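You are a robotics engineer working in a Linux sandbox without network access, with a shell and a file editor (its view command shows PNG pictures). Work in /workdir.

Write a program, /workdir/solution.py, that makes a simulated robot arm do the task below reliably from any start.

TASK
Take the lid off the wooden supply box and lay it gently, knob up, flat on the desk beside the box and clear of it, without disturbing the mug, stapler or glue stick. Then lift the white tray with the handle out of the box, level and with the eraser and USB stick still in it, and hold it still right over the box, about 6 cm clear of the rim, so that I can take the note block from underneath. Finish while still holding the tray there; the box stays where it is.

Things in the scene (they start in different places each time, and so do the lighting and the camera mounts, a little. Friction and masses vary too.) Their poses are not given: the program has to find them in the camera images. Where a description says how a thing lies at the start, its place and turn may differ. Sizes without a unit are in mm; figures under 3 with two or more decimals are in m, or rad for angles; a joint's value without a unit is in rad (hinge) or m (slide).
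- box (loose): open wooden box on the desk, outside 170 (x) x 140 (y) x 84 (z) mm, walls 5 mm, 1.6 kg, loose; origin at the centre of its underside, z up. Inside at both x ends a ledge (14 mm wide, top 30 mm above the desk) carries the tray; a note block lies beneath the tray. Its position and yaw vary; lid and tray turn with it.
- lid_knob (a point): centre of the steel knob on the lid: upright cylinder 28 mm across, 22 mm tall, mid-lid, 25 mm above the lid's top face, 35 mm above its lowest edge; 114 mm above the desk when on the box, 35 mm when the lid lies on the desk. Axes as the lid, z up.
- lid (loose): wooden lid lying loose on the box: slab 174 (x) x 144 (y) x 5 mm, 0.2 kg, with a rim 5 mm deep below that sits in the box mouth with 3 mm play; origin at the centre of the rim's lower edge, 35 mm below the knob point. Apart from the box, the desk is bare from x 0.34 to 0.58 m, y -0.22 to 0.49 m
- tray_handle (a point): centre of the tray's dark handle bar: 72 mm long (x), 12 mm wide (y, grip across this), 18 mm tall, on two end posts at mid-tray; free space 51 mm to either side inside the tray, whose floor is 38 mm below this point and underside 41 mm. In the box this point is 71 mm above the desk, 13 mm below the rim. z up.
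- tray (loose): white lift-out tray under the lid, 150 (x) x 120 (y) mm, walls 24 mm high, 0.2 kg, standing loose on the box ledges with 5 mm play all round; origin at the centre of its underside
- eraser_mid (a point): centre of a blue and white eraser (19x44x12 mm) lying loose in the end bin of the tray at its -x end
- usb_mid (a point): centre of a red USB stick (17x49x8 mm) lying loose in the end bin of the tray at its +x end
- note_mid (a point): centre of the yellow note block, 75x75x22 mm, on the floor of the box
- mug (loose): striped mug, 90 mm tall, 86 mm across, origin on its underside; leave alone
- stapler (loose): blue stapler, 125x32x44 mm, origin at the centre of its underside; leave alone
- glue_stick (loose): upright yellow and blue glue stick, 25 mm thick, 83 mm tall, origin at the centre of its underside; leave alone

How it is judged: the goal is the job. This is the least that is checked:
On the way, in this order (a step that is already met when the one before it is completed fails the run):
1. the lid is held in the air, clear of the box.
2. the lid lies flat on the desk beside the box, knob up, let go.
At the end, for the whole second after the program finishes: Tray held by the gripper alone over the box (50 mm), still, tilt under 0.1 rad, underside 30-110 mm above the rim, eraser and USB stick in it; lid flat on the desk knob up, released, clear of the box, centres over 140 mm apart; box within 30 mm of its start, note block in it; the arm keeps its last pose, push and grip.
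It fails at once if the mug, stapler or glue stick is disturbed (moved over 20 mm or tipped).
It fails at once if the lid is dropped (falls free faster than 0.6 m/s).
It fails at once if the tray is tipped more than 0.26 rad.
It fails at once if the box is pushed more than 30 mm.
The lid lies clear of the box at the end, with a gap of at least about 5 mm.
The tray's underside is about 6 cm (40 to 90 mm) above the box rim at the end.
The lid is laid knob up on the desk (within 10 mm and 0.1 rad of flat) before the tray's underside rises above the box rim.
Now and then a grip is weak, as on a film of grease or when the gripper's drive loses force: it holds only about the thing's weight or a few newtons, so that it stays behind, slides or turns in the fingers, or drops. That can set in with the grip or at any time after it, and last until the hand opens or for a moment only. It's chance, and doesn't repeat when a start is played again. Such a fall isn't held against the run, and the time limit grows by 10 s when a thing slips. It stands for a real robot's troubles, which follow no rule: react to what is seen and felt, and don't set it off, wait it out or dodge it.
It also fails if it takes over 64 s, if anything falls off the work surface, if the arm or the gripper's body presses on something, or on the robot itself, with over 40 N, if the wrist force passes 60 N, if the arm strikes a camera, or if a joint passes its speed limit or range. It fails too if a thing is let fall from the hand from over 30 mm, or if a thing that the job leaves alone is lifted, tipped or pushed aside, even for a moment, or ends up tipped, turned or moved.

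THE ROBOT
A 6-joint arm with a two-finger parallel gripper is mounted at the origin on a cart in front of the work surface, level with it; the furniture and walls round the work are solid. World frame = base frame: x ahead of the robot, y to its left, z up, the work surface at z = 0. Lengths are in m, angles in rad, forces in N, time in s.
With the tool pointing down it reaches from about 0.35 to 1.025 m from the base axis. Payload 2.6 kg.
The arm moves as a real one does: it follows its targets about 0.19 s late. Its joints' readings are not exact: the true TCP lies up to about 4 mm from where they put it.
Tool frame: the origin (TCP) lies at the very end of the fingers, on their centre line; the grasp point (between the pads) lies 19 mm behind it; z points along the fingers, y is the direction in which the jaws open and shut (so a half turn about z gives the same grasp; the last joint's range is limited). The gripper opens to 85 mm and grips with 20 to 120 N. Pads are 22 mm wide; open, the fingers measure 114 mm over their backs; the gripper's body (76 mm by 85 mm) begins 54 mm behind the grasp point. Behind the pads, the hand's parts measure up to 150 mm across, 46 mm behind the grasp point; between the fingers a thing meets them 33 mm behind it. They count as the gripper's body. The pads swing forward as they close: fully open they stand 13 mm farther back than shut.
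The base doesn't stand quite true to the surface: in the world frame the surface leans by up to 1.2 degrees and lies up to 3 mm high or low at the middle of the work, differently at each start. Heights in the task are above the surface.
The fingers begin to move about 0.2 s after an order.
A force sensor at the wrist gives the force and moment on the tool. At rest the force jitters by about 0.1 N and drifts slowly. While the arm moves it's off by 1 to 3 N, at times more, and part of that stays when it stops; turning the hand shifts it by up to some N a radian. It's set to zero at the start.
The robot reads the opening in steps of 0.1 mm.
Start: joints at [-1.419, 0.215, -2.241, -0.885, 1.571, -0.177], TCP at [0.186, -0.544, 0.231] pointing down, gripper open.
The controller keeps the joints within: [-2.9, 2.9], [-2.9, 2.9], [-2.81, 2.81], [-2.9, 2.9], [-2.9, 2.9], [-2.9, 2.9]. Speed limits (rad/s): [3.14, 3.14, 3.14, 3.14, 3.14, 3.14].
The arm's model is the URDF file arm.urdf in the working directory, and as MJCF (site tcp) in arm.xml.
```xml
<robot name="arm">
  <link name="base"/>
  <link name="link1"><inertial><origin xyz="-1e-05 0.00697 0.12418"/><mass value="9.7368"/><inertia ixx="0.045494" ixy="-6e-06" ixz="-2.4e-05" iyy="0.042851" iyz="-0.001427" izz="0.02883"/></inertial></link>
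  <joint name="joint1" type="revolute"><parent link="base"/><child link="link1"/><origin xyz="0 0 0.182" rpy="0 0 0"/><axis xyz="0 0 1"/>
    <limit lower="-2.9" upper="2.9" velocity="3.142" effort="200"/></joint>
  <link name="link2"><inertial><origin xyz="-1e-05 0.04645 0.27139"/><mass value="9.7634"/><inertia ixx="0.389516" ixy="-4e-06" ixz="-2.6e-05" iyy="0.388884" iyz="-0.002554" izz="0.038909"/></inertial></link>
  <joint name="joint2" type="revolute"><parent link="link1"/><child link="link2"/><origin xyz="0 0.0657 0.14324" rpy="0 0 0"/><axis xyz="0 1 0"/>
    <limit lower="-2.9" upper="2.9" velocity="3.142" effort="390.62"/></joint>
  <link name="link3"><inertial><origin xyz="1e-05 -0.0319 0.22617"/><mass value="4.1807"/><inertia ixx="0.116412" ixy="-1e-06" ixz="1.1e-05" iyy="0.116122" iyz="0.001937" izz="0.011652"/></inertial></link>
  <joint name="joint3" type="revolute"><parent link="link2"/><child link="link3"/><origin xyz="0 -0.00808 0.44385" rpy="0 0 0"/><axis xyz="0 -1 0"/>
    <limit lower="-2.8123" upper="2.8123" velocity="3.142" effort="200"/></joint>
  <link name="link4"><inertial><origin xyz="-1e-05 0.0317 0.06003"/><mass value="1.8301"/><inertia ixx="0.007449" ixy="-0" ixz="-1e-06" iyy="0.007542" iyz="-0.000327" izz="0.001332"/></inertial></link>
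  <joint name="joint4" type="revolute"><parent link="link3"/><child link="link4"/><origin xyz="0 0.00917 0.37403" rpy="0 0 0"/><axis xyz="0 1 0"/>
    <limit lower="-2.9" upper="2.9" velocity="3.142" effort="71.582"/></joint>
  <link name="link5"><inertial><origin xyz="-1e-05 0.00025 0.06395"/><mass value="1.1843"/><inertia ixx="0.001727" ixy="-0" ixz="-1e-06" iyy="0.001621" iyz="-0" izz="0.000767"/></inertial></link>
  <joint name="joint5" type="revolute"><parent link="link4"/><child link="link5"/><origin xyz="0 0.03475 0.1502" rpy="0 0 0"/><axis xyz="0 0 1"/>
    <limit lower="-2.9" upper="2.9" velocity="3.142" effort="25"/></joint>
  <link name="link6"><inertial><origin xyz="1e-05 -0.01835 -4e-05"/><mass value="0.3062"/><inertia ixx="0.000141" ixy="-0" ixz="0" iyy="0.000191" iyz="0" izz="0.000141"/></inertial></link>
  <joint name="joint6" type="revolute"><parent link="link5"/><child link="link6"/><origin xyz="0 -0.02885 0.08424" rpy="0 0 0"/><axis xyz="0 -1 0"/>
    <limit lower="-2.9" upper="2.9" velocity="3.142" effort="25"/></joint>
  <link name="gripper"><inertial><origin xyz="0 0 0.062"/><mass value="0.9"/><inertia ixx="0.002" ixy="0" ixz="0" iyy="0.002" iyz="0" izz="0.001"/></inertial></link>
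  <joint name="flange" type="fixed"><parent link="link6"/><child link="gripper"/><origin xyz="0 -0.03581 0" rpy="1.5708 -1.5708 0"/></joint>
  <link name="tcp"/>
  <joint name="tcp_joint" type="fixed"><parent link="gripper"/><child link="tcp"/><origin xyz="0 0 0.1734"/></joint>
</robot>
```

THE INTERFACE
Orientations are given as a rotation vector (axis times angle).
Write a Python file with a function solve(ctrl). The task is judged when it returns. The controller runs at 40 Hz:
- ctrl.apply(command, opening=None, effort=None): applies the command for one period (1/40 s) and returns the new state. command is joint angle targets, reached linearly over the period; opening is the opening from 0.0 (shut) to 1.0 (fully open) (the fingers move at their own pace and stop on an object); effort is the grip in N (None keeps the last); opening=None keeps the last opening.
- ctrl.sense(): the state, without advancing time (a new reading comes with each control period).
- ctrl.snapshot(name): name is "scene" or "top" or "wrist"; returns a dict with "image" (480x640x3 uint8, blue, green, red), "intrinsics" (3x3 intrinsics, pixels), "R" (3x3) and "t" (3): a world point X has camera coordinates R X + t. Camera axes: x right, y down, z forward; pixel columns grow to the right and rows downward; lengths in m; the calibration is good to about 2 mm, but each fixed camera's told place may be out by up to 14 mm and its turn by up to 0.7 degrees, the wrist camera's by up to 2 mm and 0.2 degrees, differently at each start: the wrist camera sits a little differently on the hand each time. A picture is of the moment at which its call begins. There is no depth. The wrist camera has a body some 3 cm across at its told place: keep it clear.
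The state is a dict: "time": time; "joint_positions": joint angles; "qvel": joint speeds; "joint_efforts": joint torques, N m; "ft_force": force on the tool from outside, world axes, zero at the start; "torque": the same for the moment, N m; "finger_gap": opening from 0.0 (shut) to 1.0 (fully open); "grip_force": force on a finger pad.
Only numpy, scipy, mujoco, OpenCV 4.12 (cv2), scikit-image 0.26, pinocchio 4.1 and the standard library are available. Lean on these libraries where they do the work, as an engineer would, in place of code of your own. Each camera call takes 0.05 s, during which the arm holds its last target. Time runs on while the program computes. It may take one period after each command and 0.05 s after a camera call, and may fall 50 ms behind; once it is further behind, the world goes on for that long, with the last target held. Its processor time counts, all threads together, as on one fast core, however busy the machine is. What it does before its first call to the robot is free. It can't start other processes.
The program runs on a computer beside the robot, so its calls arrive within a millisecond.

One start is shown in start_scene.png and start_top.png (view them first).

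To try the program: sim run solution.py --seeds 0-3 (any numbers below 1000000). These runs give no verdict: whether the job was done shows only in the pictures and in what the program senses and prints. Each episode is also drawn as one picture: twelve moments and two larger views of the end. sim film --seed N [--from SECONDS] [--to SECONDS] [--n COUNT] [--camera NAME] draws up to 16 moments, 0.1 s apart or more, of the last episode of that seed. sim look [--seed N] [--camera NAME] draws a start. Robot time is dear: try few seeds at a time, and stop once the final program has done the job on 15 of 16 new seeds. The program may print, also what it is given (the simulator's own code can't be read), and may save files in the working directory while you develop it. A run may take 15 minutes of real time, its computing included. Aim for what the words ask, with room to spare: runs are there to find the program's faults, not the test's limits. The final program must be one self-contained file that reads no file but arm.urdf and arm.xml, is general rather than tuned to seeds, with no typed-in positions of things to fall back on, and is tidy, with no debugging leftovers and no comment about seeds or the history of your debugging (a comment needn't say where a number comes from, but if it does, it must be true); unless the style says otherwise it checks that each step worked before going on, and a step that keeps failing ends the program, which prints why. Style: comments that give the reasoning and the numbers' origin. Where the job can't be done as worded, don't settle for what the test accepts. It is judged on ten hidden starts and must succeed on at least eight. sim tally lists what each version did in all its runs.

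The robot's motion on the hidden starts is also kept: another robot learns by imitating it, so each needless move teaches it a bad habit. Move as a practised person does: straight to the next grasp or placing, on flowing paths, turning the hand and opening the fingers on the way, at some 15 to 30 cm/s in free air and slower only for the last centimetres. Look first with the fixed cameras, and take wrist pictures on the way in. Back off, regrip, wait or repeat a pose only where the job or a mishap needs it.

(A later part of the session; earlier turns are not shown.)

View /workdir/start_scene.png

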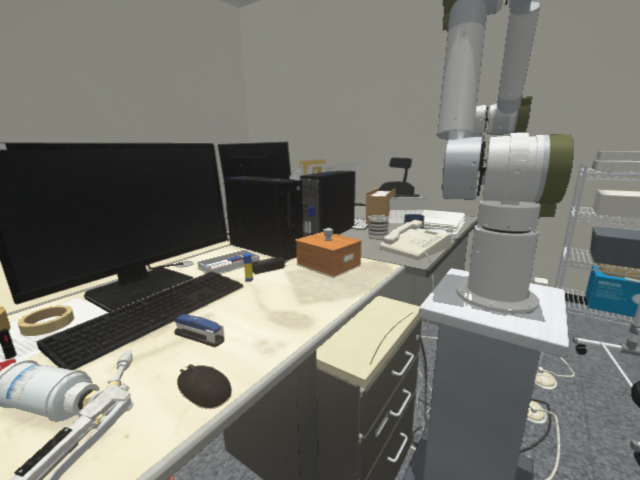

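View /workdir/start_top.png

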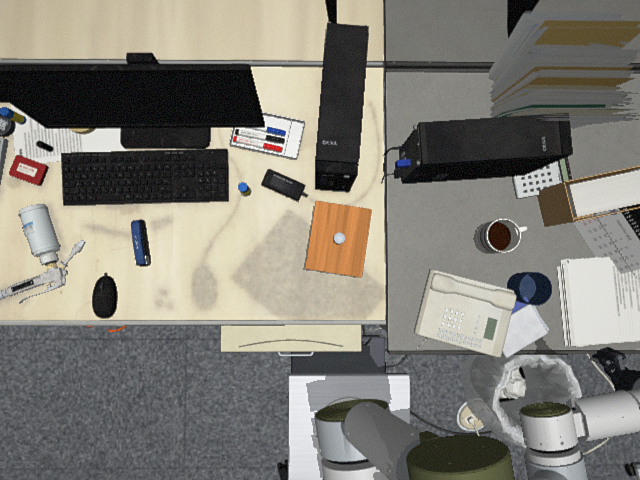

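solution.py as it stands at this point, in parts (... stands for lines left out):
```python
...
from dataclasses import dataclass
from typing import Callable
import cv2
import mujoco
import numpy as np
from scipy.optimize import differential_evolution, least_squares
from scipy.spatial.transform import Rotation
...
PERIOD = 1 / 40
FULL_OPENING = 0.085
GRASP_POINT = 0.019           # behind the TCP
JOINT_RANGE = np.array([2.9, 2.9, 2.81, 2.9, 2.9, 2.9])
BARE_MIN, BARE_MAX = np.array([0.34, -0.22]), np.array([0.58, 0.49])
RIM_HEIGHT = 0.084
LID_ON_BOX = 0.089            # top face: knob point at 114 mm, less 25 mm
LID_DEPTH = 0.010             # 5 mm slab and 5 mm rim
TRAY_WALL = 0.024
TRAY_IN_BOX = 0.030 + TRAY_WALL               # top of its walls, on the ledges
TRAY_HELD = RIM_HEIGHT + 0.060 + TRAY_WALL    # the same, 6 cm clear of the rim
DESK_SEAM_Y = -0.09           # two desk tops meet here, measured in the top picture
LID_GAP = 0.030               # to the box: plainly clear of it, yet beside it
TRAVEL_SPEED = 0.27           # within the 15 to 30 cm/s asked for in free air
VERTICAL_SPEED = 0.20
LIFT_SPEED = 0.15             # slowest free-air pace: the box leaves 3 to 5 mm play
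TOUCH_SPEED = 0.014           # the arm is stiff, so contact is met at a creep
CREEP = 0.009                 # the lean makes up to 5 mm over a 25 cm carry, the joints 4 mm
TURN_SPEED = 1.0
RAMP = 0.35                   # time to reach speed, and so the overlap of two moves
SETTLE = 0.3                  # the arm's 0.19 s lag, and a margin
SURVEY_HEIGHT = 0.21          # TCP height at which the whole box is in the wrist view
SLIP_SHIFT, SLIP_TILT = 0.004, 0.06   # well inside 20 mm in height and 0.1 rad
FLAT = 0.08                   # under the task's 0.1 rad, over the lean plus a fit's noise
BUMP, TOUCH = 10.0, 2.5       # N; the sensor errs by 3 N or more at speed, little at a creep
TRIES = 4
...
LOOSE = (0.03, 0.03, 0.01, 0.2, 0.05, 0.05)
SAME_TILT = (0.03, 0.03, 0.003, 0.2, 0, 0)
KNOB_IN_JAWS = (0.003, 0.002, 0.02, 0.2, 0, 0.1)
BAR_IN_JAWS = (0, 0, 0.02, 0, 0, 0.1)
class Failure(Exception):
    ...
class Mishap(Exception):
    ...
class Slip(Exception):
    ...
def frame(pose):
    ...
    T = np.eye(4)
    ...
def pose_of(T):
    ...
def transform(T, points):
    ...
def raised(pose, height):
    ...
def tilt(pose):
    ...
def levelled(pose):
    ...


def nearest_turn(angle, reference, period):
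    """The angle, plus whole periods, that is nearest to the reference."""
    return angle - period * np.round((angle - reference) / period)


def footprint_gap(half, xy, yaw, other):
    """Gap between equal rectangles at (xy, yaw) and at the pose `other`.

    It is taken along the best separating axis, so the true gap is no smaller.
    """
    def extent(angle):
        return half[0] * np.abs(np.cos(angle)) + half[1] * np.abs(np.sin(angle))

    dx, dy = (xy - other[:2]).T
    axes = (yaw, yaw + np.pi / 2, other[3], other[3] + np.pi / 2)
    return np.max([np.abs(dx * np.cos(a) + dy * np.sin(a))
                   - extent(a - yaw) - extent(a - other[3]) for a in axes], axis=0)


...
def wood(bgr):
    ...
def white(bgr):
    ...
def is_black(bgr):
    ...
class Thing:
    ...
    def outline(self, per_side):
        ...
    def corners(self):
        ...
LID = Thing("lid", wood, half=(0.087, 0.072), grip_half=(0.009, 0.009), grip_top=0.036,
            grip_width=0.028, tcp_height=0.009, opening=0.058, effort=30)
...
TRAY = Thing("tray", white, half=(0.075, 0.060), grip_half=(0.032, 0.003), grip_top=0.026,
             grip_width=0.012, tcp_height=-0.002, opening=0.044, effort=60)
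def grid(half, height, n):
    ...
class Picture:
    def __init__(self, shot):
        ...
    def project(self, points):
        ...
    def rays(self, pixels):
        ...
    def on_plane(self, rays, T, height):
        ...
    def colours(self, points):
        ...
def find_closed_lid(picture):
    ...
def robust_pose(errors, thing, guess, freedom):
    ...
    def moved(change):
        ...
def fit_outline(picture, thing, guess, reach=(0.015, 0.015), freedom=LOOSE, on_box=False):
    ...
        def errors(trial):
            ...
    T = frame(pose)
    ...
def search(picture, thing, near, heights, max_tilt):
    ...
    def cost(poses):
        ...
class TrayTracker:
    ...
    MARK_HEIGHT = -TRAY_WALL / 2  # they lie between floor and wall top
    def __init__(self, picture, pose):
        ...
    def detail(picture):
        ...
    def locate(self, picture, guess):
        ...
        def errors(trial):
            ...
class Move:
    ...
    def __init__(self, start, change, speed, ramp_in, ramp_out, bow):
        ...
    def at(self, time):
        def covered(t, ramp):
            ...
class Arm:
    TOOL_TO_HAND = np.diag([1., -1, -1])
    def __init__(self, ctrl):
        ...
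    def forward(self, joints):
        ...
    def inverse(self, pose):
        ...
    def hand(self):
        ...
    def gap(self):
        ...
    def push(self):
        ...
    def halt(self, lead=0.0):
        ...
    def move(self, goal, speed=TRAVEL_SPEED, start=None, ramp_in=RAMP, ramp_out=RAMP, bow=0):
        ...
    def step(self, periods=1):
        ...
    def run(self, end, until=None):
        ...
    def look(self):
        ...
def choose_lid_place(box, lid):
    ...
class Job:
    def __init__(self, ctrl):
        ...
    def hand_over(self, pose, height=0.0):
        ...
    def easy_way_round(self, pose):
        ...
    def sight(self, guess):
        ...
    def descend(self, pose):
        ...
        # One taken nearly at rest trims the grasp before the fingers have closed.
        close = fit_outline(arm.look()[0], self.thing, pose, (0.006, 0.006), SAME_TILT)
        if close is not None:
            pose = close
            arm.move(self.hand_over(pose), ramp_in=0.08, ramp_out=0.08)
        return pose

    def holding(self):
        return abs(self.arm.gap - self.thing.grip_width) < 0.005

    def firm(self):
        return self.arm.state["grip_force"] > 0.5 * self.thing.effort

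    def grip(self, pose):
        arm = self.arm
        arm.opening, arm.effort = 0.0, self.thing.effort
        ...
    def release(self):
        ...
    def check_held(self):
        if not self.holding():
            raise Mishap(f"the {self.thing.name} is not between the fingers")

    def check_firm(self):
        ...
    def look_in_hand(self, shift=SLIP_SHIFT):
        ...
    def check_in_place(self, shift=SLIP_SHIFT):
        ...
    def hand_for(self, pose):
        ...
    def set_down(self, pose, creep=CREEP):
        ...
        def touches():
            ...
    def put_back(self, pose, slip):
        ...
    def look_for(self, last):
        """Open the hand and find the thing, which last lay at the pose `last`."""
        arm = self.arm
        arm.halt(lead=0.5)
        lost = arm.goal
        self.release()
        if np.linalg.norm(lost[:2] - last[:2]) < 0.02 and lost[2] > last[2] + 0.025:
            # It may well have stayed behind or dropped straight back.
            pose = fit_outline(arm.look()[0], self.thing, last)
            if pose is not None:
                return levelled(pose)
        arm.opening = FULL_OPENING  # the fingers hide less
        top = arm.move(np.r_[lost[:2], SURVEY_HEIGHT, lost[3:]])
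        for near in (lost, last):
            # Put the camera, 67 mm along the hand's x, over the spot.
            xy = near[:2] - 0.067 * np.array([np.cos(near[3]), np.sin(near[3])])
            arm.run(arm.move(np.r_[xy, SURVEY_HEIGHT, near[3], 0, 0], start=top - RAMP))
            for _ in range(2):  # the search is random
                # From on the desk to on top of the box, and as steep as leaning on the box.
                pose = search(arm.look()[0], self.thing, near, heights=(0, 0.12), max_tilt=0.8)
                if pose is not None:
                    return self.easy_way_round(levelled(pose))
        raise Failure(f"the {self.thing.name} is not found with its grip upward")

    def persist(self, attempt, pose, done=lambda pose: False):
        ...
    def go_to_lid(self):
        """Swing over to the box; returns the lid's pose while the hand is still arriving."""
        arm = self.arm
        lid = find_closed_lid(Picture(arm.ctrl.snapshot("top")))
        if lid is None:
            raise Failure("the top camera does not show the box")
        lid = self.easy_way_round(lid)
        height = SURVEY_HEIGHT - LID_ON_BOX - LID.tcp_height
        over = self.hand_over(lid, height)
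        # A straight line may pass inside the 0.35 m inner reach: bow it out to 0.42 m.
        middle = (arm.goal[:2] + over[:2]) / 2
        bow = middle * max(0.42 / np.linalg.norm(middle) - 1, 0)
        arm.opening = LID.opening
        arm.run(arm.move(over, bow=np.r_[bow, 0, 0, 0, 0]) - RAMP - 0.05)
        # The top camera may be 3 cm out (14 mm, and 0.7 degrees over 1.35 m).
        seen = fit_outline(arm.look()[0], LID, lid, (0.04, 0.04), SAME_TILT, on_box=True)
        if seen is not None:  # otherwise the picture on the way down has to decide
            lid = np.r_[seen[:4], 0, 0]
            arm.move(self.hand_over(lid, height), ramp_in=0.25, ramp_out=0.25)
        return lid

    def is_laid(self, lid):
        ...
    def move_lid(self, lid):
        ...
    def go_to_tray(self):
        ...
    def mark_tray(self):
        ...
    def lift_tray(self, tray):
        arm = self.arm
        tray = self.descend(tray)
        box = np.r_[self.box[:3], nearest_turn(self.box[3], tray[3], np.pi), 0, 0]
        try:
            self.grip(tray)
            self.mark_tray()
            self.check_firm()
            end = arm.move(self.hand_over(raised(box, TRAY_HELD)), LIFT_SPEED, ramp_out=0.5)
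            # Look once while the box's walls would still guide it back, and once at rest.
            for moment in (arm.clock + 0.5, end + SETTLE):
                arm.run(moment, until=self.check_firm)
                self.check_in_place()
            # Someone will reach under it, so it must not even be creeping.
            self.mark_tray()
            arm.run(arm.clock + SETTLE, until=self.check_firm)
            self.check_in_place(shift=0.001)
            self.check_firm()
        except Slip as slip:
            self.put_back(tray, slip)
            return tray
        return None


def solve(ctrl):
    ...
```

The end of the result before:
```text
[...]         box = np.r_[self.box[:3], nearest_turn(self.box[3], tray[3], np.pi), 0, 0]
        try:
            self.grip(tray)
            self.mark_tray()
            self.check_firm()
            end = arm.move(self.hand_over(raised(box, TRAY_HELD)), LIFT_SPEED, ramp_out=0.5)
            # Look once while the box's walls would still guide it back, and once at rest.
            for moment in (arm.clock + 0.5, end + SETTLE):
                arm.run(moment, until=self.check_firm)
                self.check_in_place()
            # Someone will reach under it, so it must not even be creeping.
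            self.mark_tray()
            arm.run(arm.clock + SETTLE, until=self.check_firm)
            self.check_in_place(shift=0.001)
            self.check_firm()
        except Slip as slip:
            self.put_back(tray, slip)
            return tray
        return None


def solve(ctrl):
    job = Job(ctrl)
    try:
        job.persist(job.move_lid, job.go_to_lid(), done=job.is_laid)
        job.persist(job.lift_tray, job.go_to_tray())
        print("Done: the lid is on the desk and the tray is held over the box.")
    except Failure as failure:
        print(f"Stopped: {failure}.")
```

```bash
cd /workdir; python3 - <<'E'
s=open('solution.py').read()
def rep(a,b):
    global s
    assert s.count(a)==1,a
    s=s.replace(a,b)
rep('''np.sin(near[3])])
''','''np.sin(near[3])])
            xy = within_reach(xy)
''')
rep('''        # A straight line may pass inside the 0.35 m inner reach: bow it out to 0.42 m.
''','''        # A straight line may pass too near the base: bow it outward.
''')
rep('middle * max(0.42 / np.linalg.norm(middle) - 1, 0)','within_reach(middle) - middle')
rep('''def footprint_gap''','''def within_reach(xy):
    """The point, pushed out if need be to 7 cm beyond the arm's inner reach of 0.35 m."""
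    return xy * max(0.42 / np.linalg.norm(xy), 1)


def footprint_gap''')
rep('''    def holding(self):
        return abs(self.arm.gap - self.thing.grip_width) < 0.005

''','')
rep('if not self.holding():','if abs(self.arm.gap - self.thing.grip_width) > 0.005:')
rep('''so it must not even be creeping.''','''so it must not even be creeping by a millimetre.''')
open('solution.py','w').write(s)
E
sim run solution.py --seeds 1000-1007
cat > dev/ends.py <<'E'
import sys,glob,cv2,numpy as np
ims=[]
for s in range(int(sys.argv[1]),int(sys.argv[2])+1):
    im=cv2.imread(sorted(glob.glob(f'pics/film_*_{s}.png'))[-1])
    a=cv2.resize(im[510:610,1000:1100],(300,300),interpolation=cv2.INTER_CUBIC);b=cv2.resize(im[675:,:600],(400,300));c=im[750:1050,700:1000]
    m=np.hstack([a,b,c]);cv2.putText(m,str(s),(5,290),0,.8,(0,0,255),2);ims.append(m)
cv2.imwrite('m.png',np.vstack([np.hstack(ims[i:i+2]) for i in range(0,len(ims),2)]))
E
python3 dev/ends.py 1000 1007
```

View /workdir/m.png

```text
seed 1000: ran (14.07 s)
  peaks (forces smoothed over 0.04 s; joint_speed as a share of its limit): {'wrist_N': 7.44, 'joint_speed': 0.3}
  printed:
    Done: the lid is on the desk and the tray is held over the box.
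seed 1001: ran (13.07 s)
  peaks (forces smoothed over 0.04 s; joint_speed as a share of its limit): {'wrist_N': 11.27, 'joint_speed': 0.36}
  printed:
    Done: the lid is on the desk and the tray is held over the box.
seed 1002: ran (13.8 s)
  peaks (forces smoothed over 0.04 s; joint_speed as a share of its limit): {'wrist_N': 8.06, 'joint_speed': 0.29}
  printed:
    Done: the lid is on the desk and the tray is held over the box.
seed 1003: ran (13.65 s)
  peaks (forces smoothed over 0.04 s; joint_speed as a share of its limit): {'wrist_N': 6.8, 'joint_speed': 0.26}
  printed:
    Done: the lid is on the desk and the tray is held over the box.
seed 1004: ran (12.95 s)
  peaks (forces smoothed over 0.04 s; joint_speed as a share of its limit): {'wrist_N': 9.09, 'joint_speed': 0.37}
  printed:
    Done: the lid is on the desk and the tray is held over the box.
seed 1005: ran (14.5 s)
  peaks (forces smoothed over 0.04 s; joint_speed as a share of its limit): {'wrist_N': 10.25, 'joint_speed': 0.54}
  printed:
    Done: the lid is on the desk and the tray is held over the box.
seed 1006: ran (13.4 s)
  peaks (forces smoothed over 0.04 s; joint_speed as a share of its limit): {'wrist_N': 9.91, 'joint_speed': 0.3}
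  printed:
    Done: the lid is on the desk and the tray is held over the box.
seed 1007: ran (13.72 s)
  peaks (forces smoothed over 0.04 s; joint_speed as a share of its limit): {'wrist_N': 8.03, 'joint_speed': 0.35}
  printed:
    Done: the lid is on the desk and the tray is held over the box.
seed 1000 drawn, picture: /workdir/pics/film_35_1000.png
seed 1001 drawn, picture: /workdir/pics/film_35_1001.png
seed 1002 drawn, picture: /workdir/pics/film_35_1002.png
seed 1003 drawn, picture: /workdir/pics/film_35_1003.png
seed 1004 drawn, picture: /workdir/pics/film_35_1004.png
seed 1005 drawn, picture: /workdir/pics/film_35_1005.png
seed 1006 drawn, picture: /workdir/pics/film_35_1006.png
seed 1007 drawn, picture: /workdir/pics/film_35_1007.png
8 run
```

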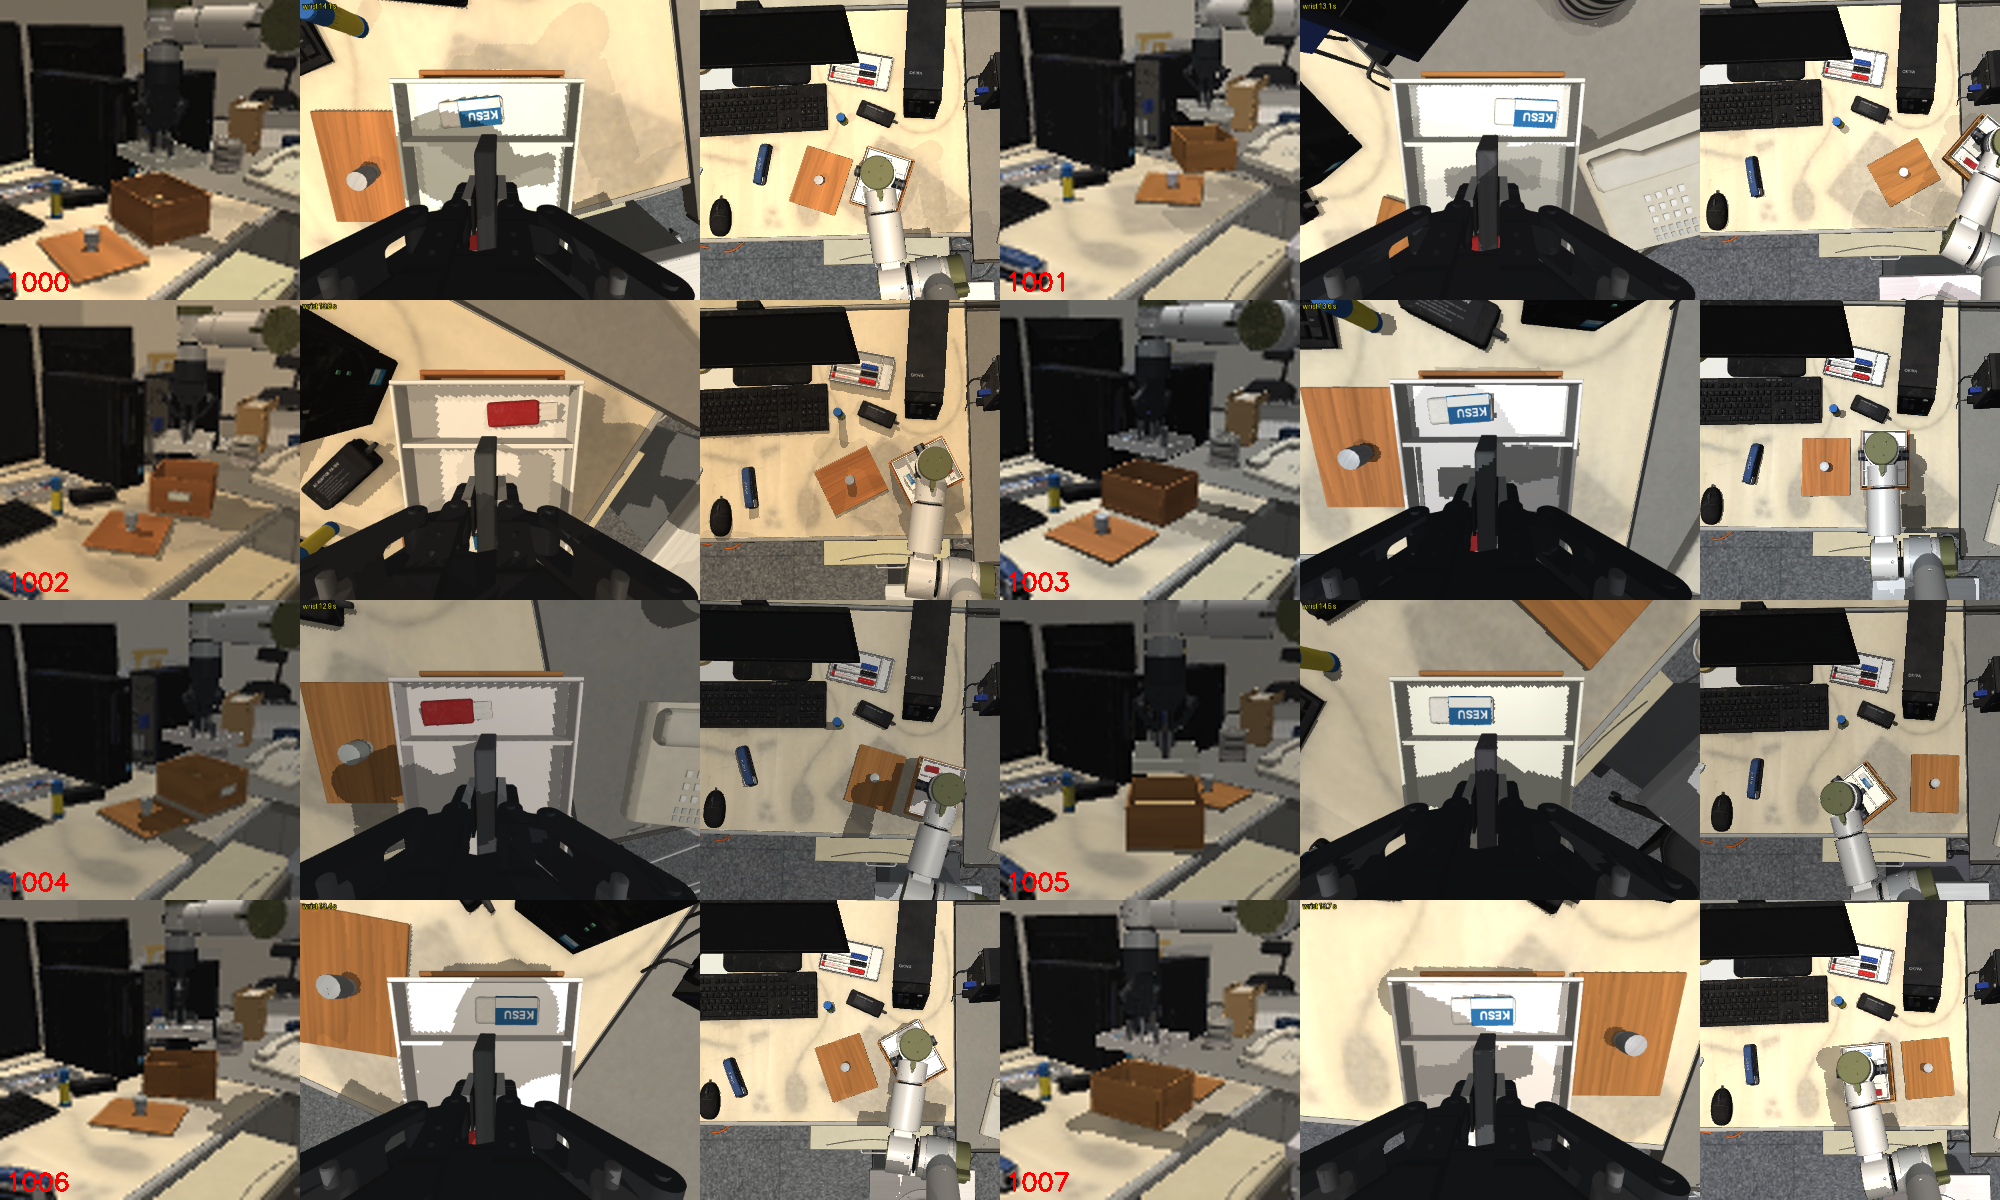

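```bash
cd /workdir; sim run solution.py --seeds 1008-1015 | grep -v drawn; python3 dev/ends.py 1008 1015; sim tally | tail -15
```

View /workdir/m.png

```text
seed 1008: ran (3.58 s)
  peaks (forces smoothed over 0.04 s; joint_speed as a share of its limit): {'wrist_N': 1.91, 'joint_speed': 0.52}
  printed:
    Stopped: the path leads out of the joints' range.
seed 1009: ran (13.8 s)
  peaks (forces smoothed over 0.04 s; joint_speed as a share of its limit): {'wrist_N': 9.39, 'joint_speed': 0.35}
  printed:
    Done: the lid is on the desk and the tray is held over the box.
seed 1010: ran (14.22 s)
  peaks (forces smoothed over 0.04 s; joint_speed as a share of its limit): {'wrist_N': 9.14, 'joint_speed': 0.37}
  printed:
    Done: the lid is on the desk and the tray is held over the box.
seed 1011: ran (16.02 s)
  peaks (forces smoothed over 0.04 s; joint_speed as a share of its limit): {'wrist_N': 5.68, 'joint_speed': 0.37}
  printed:
    the grip on the lid has lost its force: gripping it again
    Done: the lid is on the desk and the tray is held over the box.
seed 1012: ran (20.15 s)
  peaks (forces smoothed over 0.04 s; joint_speed as a share of its limit): {'wrist_N': 10.61, 'joint_speed': 0.39}
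  printed:
    the tray has moved in the fingers: gripping it again
    Done: the lid is on the desk and the tray is held over the box.
seed 1013: ran (13.75 s)
  peaks (forces smoothed over 0.04 s; joint_speed as a share of its limit): {'wrist_N': 9.37, 'joint_speed': 0.29}
  printed:
    Done: the lid is on the desk and the tray is held over the box.
seed 1014: ran (13.87 s)
  peaks (forces smoothed over 0.04 s; joint_speed as a share of its limit): {'wrist_N': 7.81, 'joint_speed': 0.3}
  printed:
    Done: the lid is on the desk and the tray is held over the box.
seed 1015: ran (14.15 s)
  peaks (forces smoothed over 0.04 s; joint_speed as a share of its limit): {'wrist_N': 10.69, 'joint_speed': 0.36}
  printed:
    Done: the lid is on the desk and the tray is held over the box.
8 run
versions 1-4: 10 runs
version 5, dev/fA.py: 1 runs, on seeds 8; peak wrist force 24 N, highest fall 0 mm, largest shift of a thing to be left alone 0 mm
version 6, dev/fB.py: 1 runs, on seeds 9; peak wrist force 9 N, highest fall 24 mm, largest shift of a thing to be left alone 0 mm
version 7, dev/fC.py: 1 runs, on seeds 11; peak wrist force 8 N, highest fall 2 mm, largest shift of a thing to be left alone 0 mm
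version 8, dev/fD.py: 1 runs, on seeds 12; peak wrist force 10 N, highest fall 63 mm, largest shift of a thing to be left alone 1 mm
version 9, dev/fA.py: 1 runs, on seeds 13; peak wrist force 12 N, highest fall 0 mm, largest shift of a thing to be left alone 0 mm
version 10, dev/fB.py: 2 runs, on seeds 14-15; peak wrist force 17 N, highest fall 26 mm, largest shift of a thing to be left alone 0 mm
version 11, dev/fC.py: 1 runs, on seeds 16; peak wrist force 8 N, highest fall 0 mm, largest shift of a thing to be left alone 0 mm
version 12, dev/fD.py: 1 runs, on seeds 17; peak wrist force 10 N, highest fall 67 mm, largest shift of a thing to be left alone 1 mm
version 13, dev/fB.py: 2 runs, on seeds 18-19; peak wrist force 7 N, highest fall 26 mm, largest shift of a thing to be left alone 0 mm
version 14, dev/fB.py: 3 runs, on seeds 20-22; peak wrist force 9 N, highest fall 26 mm, largest shift of a thing to be left alone 0 mm
version 15, dev/fB.py: 3 runs, on seeds 23-25; peak wrist force 11 N, highest fall 26 mm, largest shift of a thing to be left alone 0 mm
version 16, solution.py as it stands: 16 runs, on seeds 1000-1015; peak wrist force 11 N, highest fall 2 mm, largest shift of a thing to be left alone 0 mm
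```

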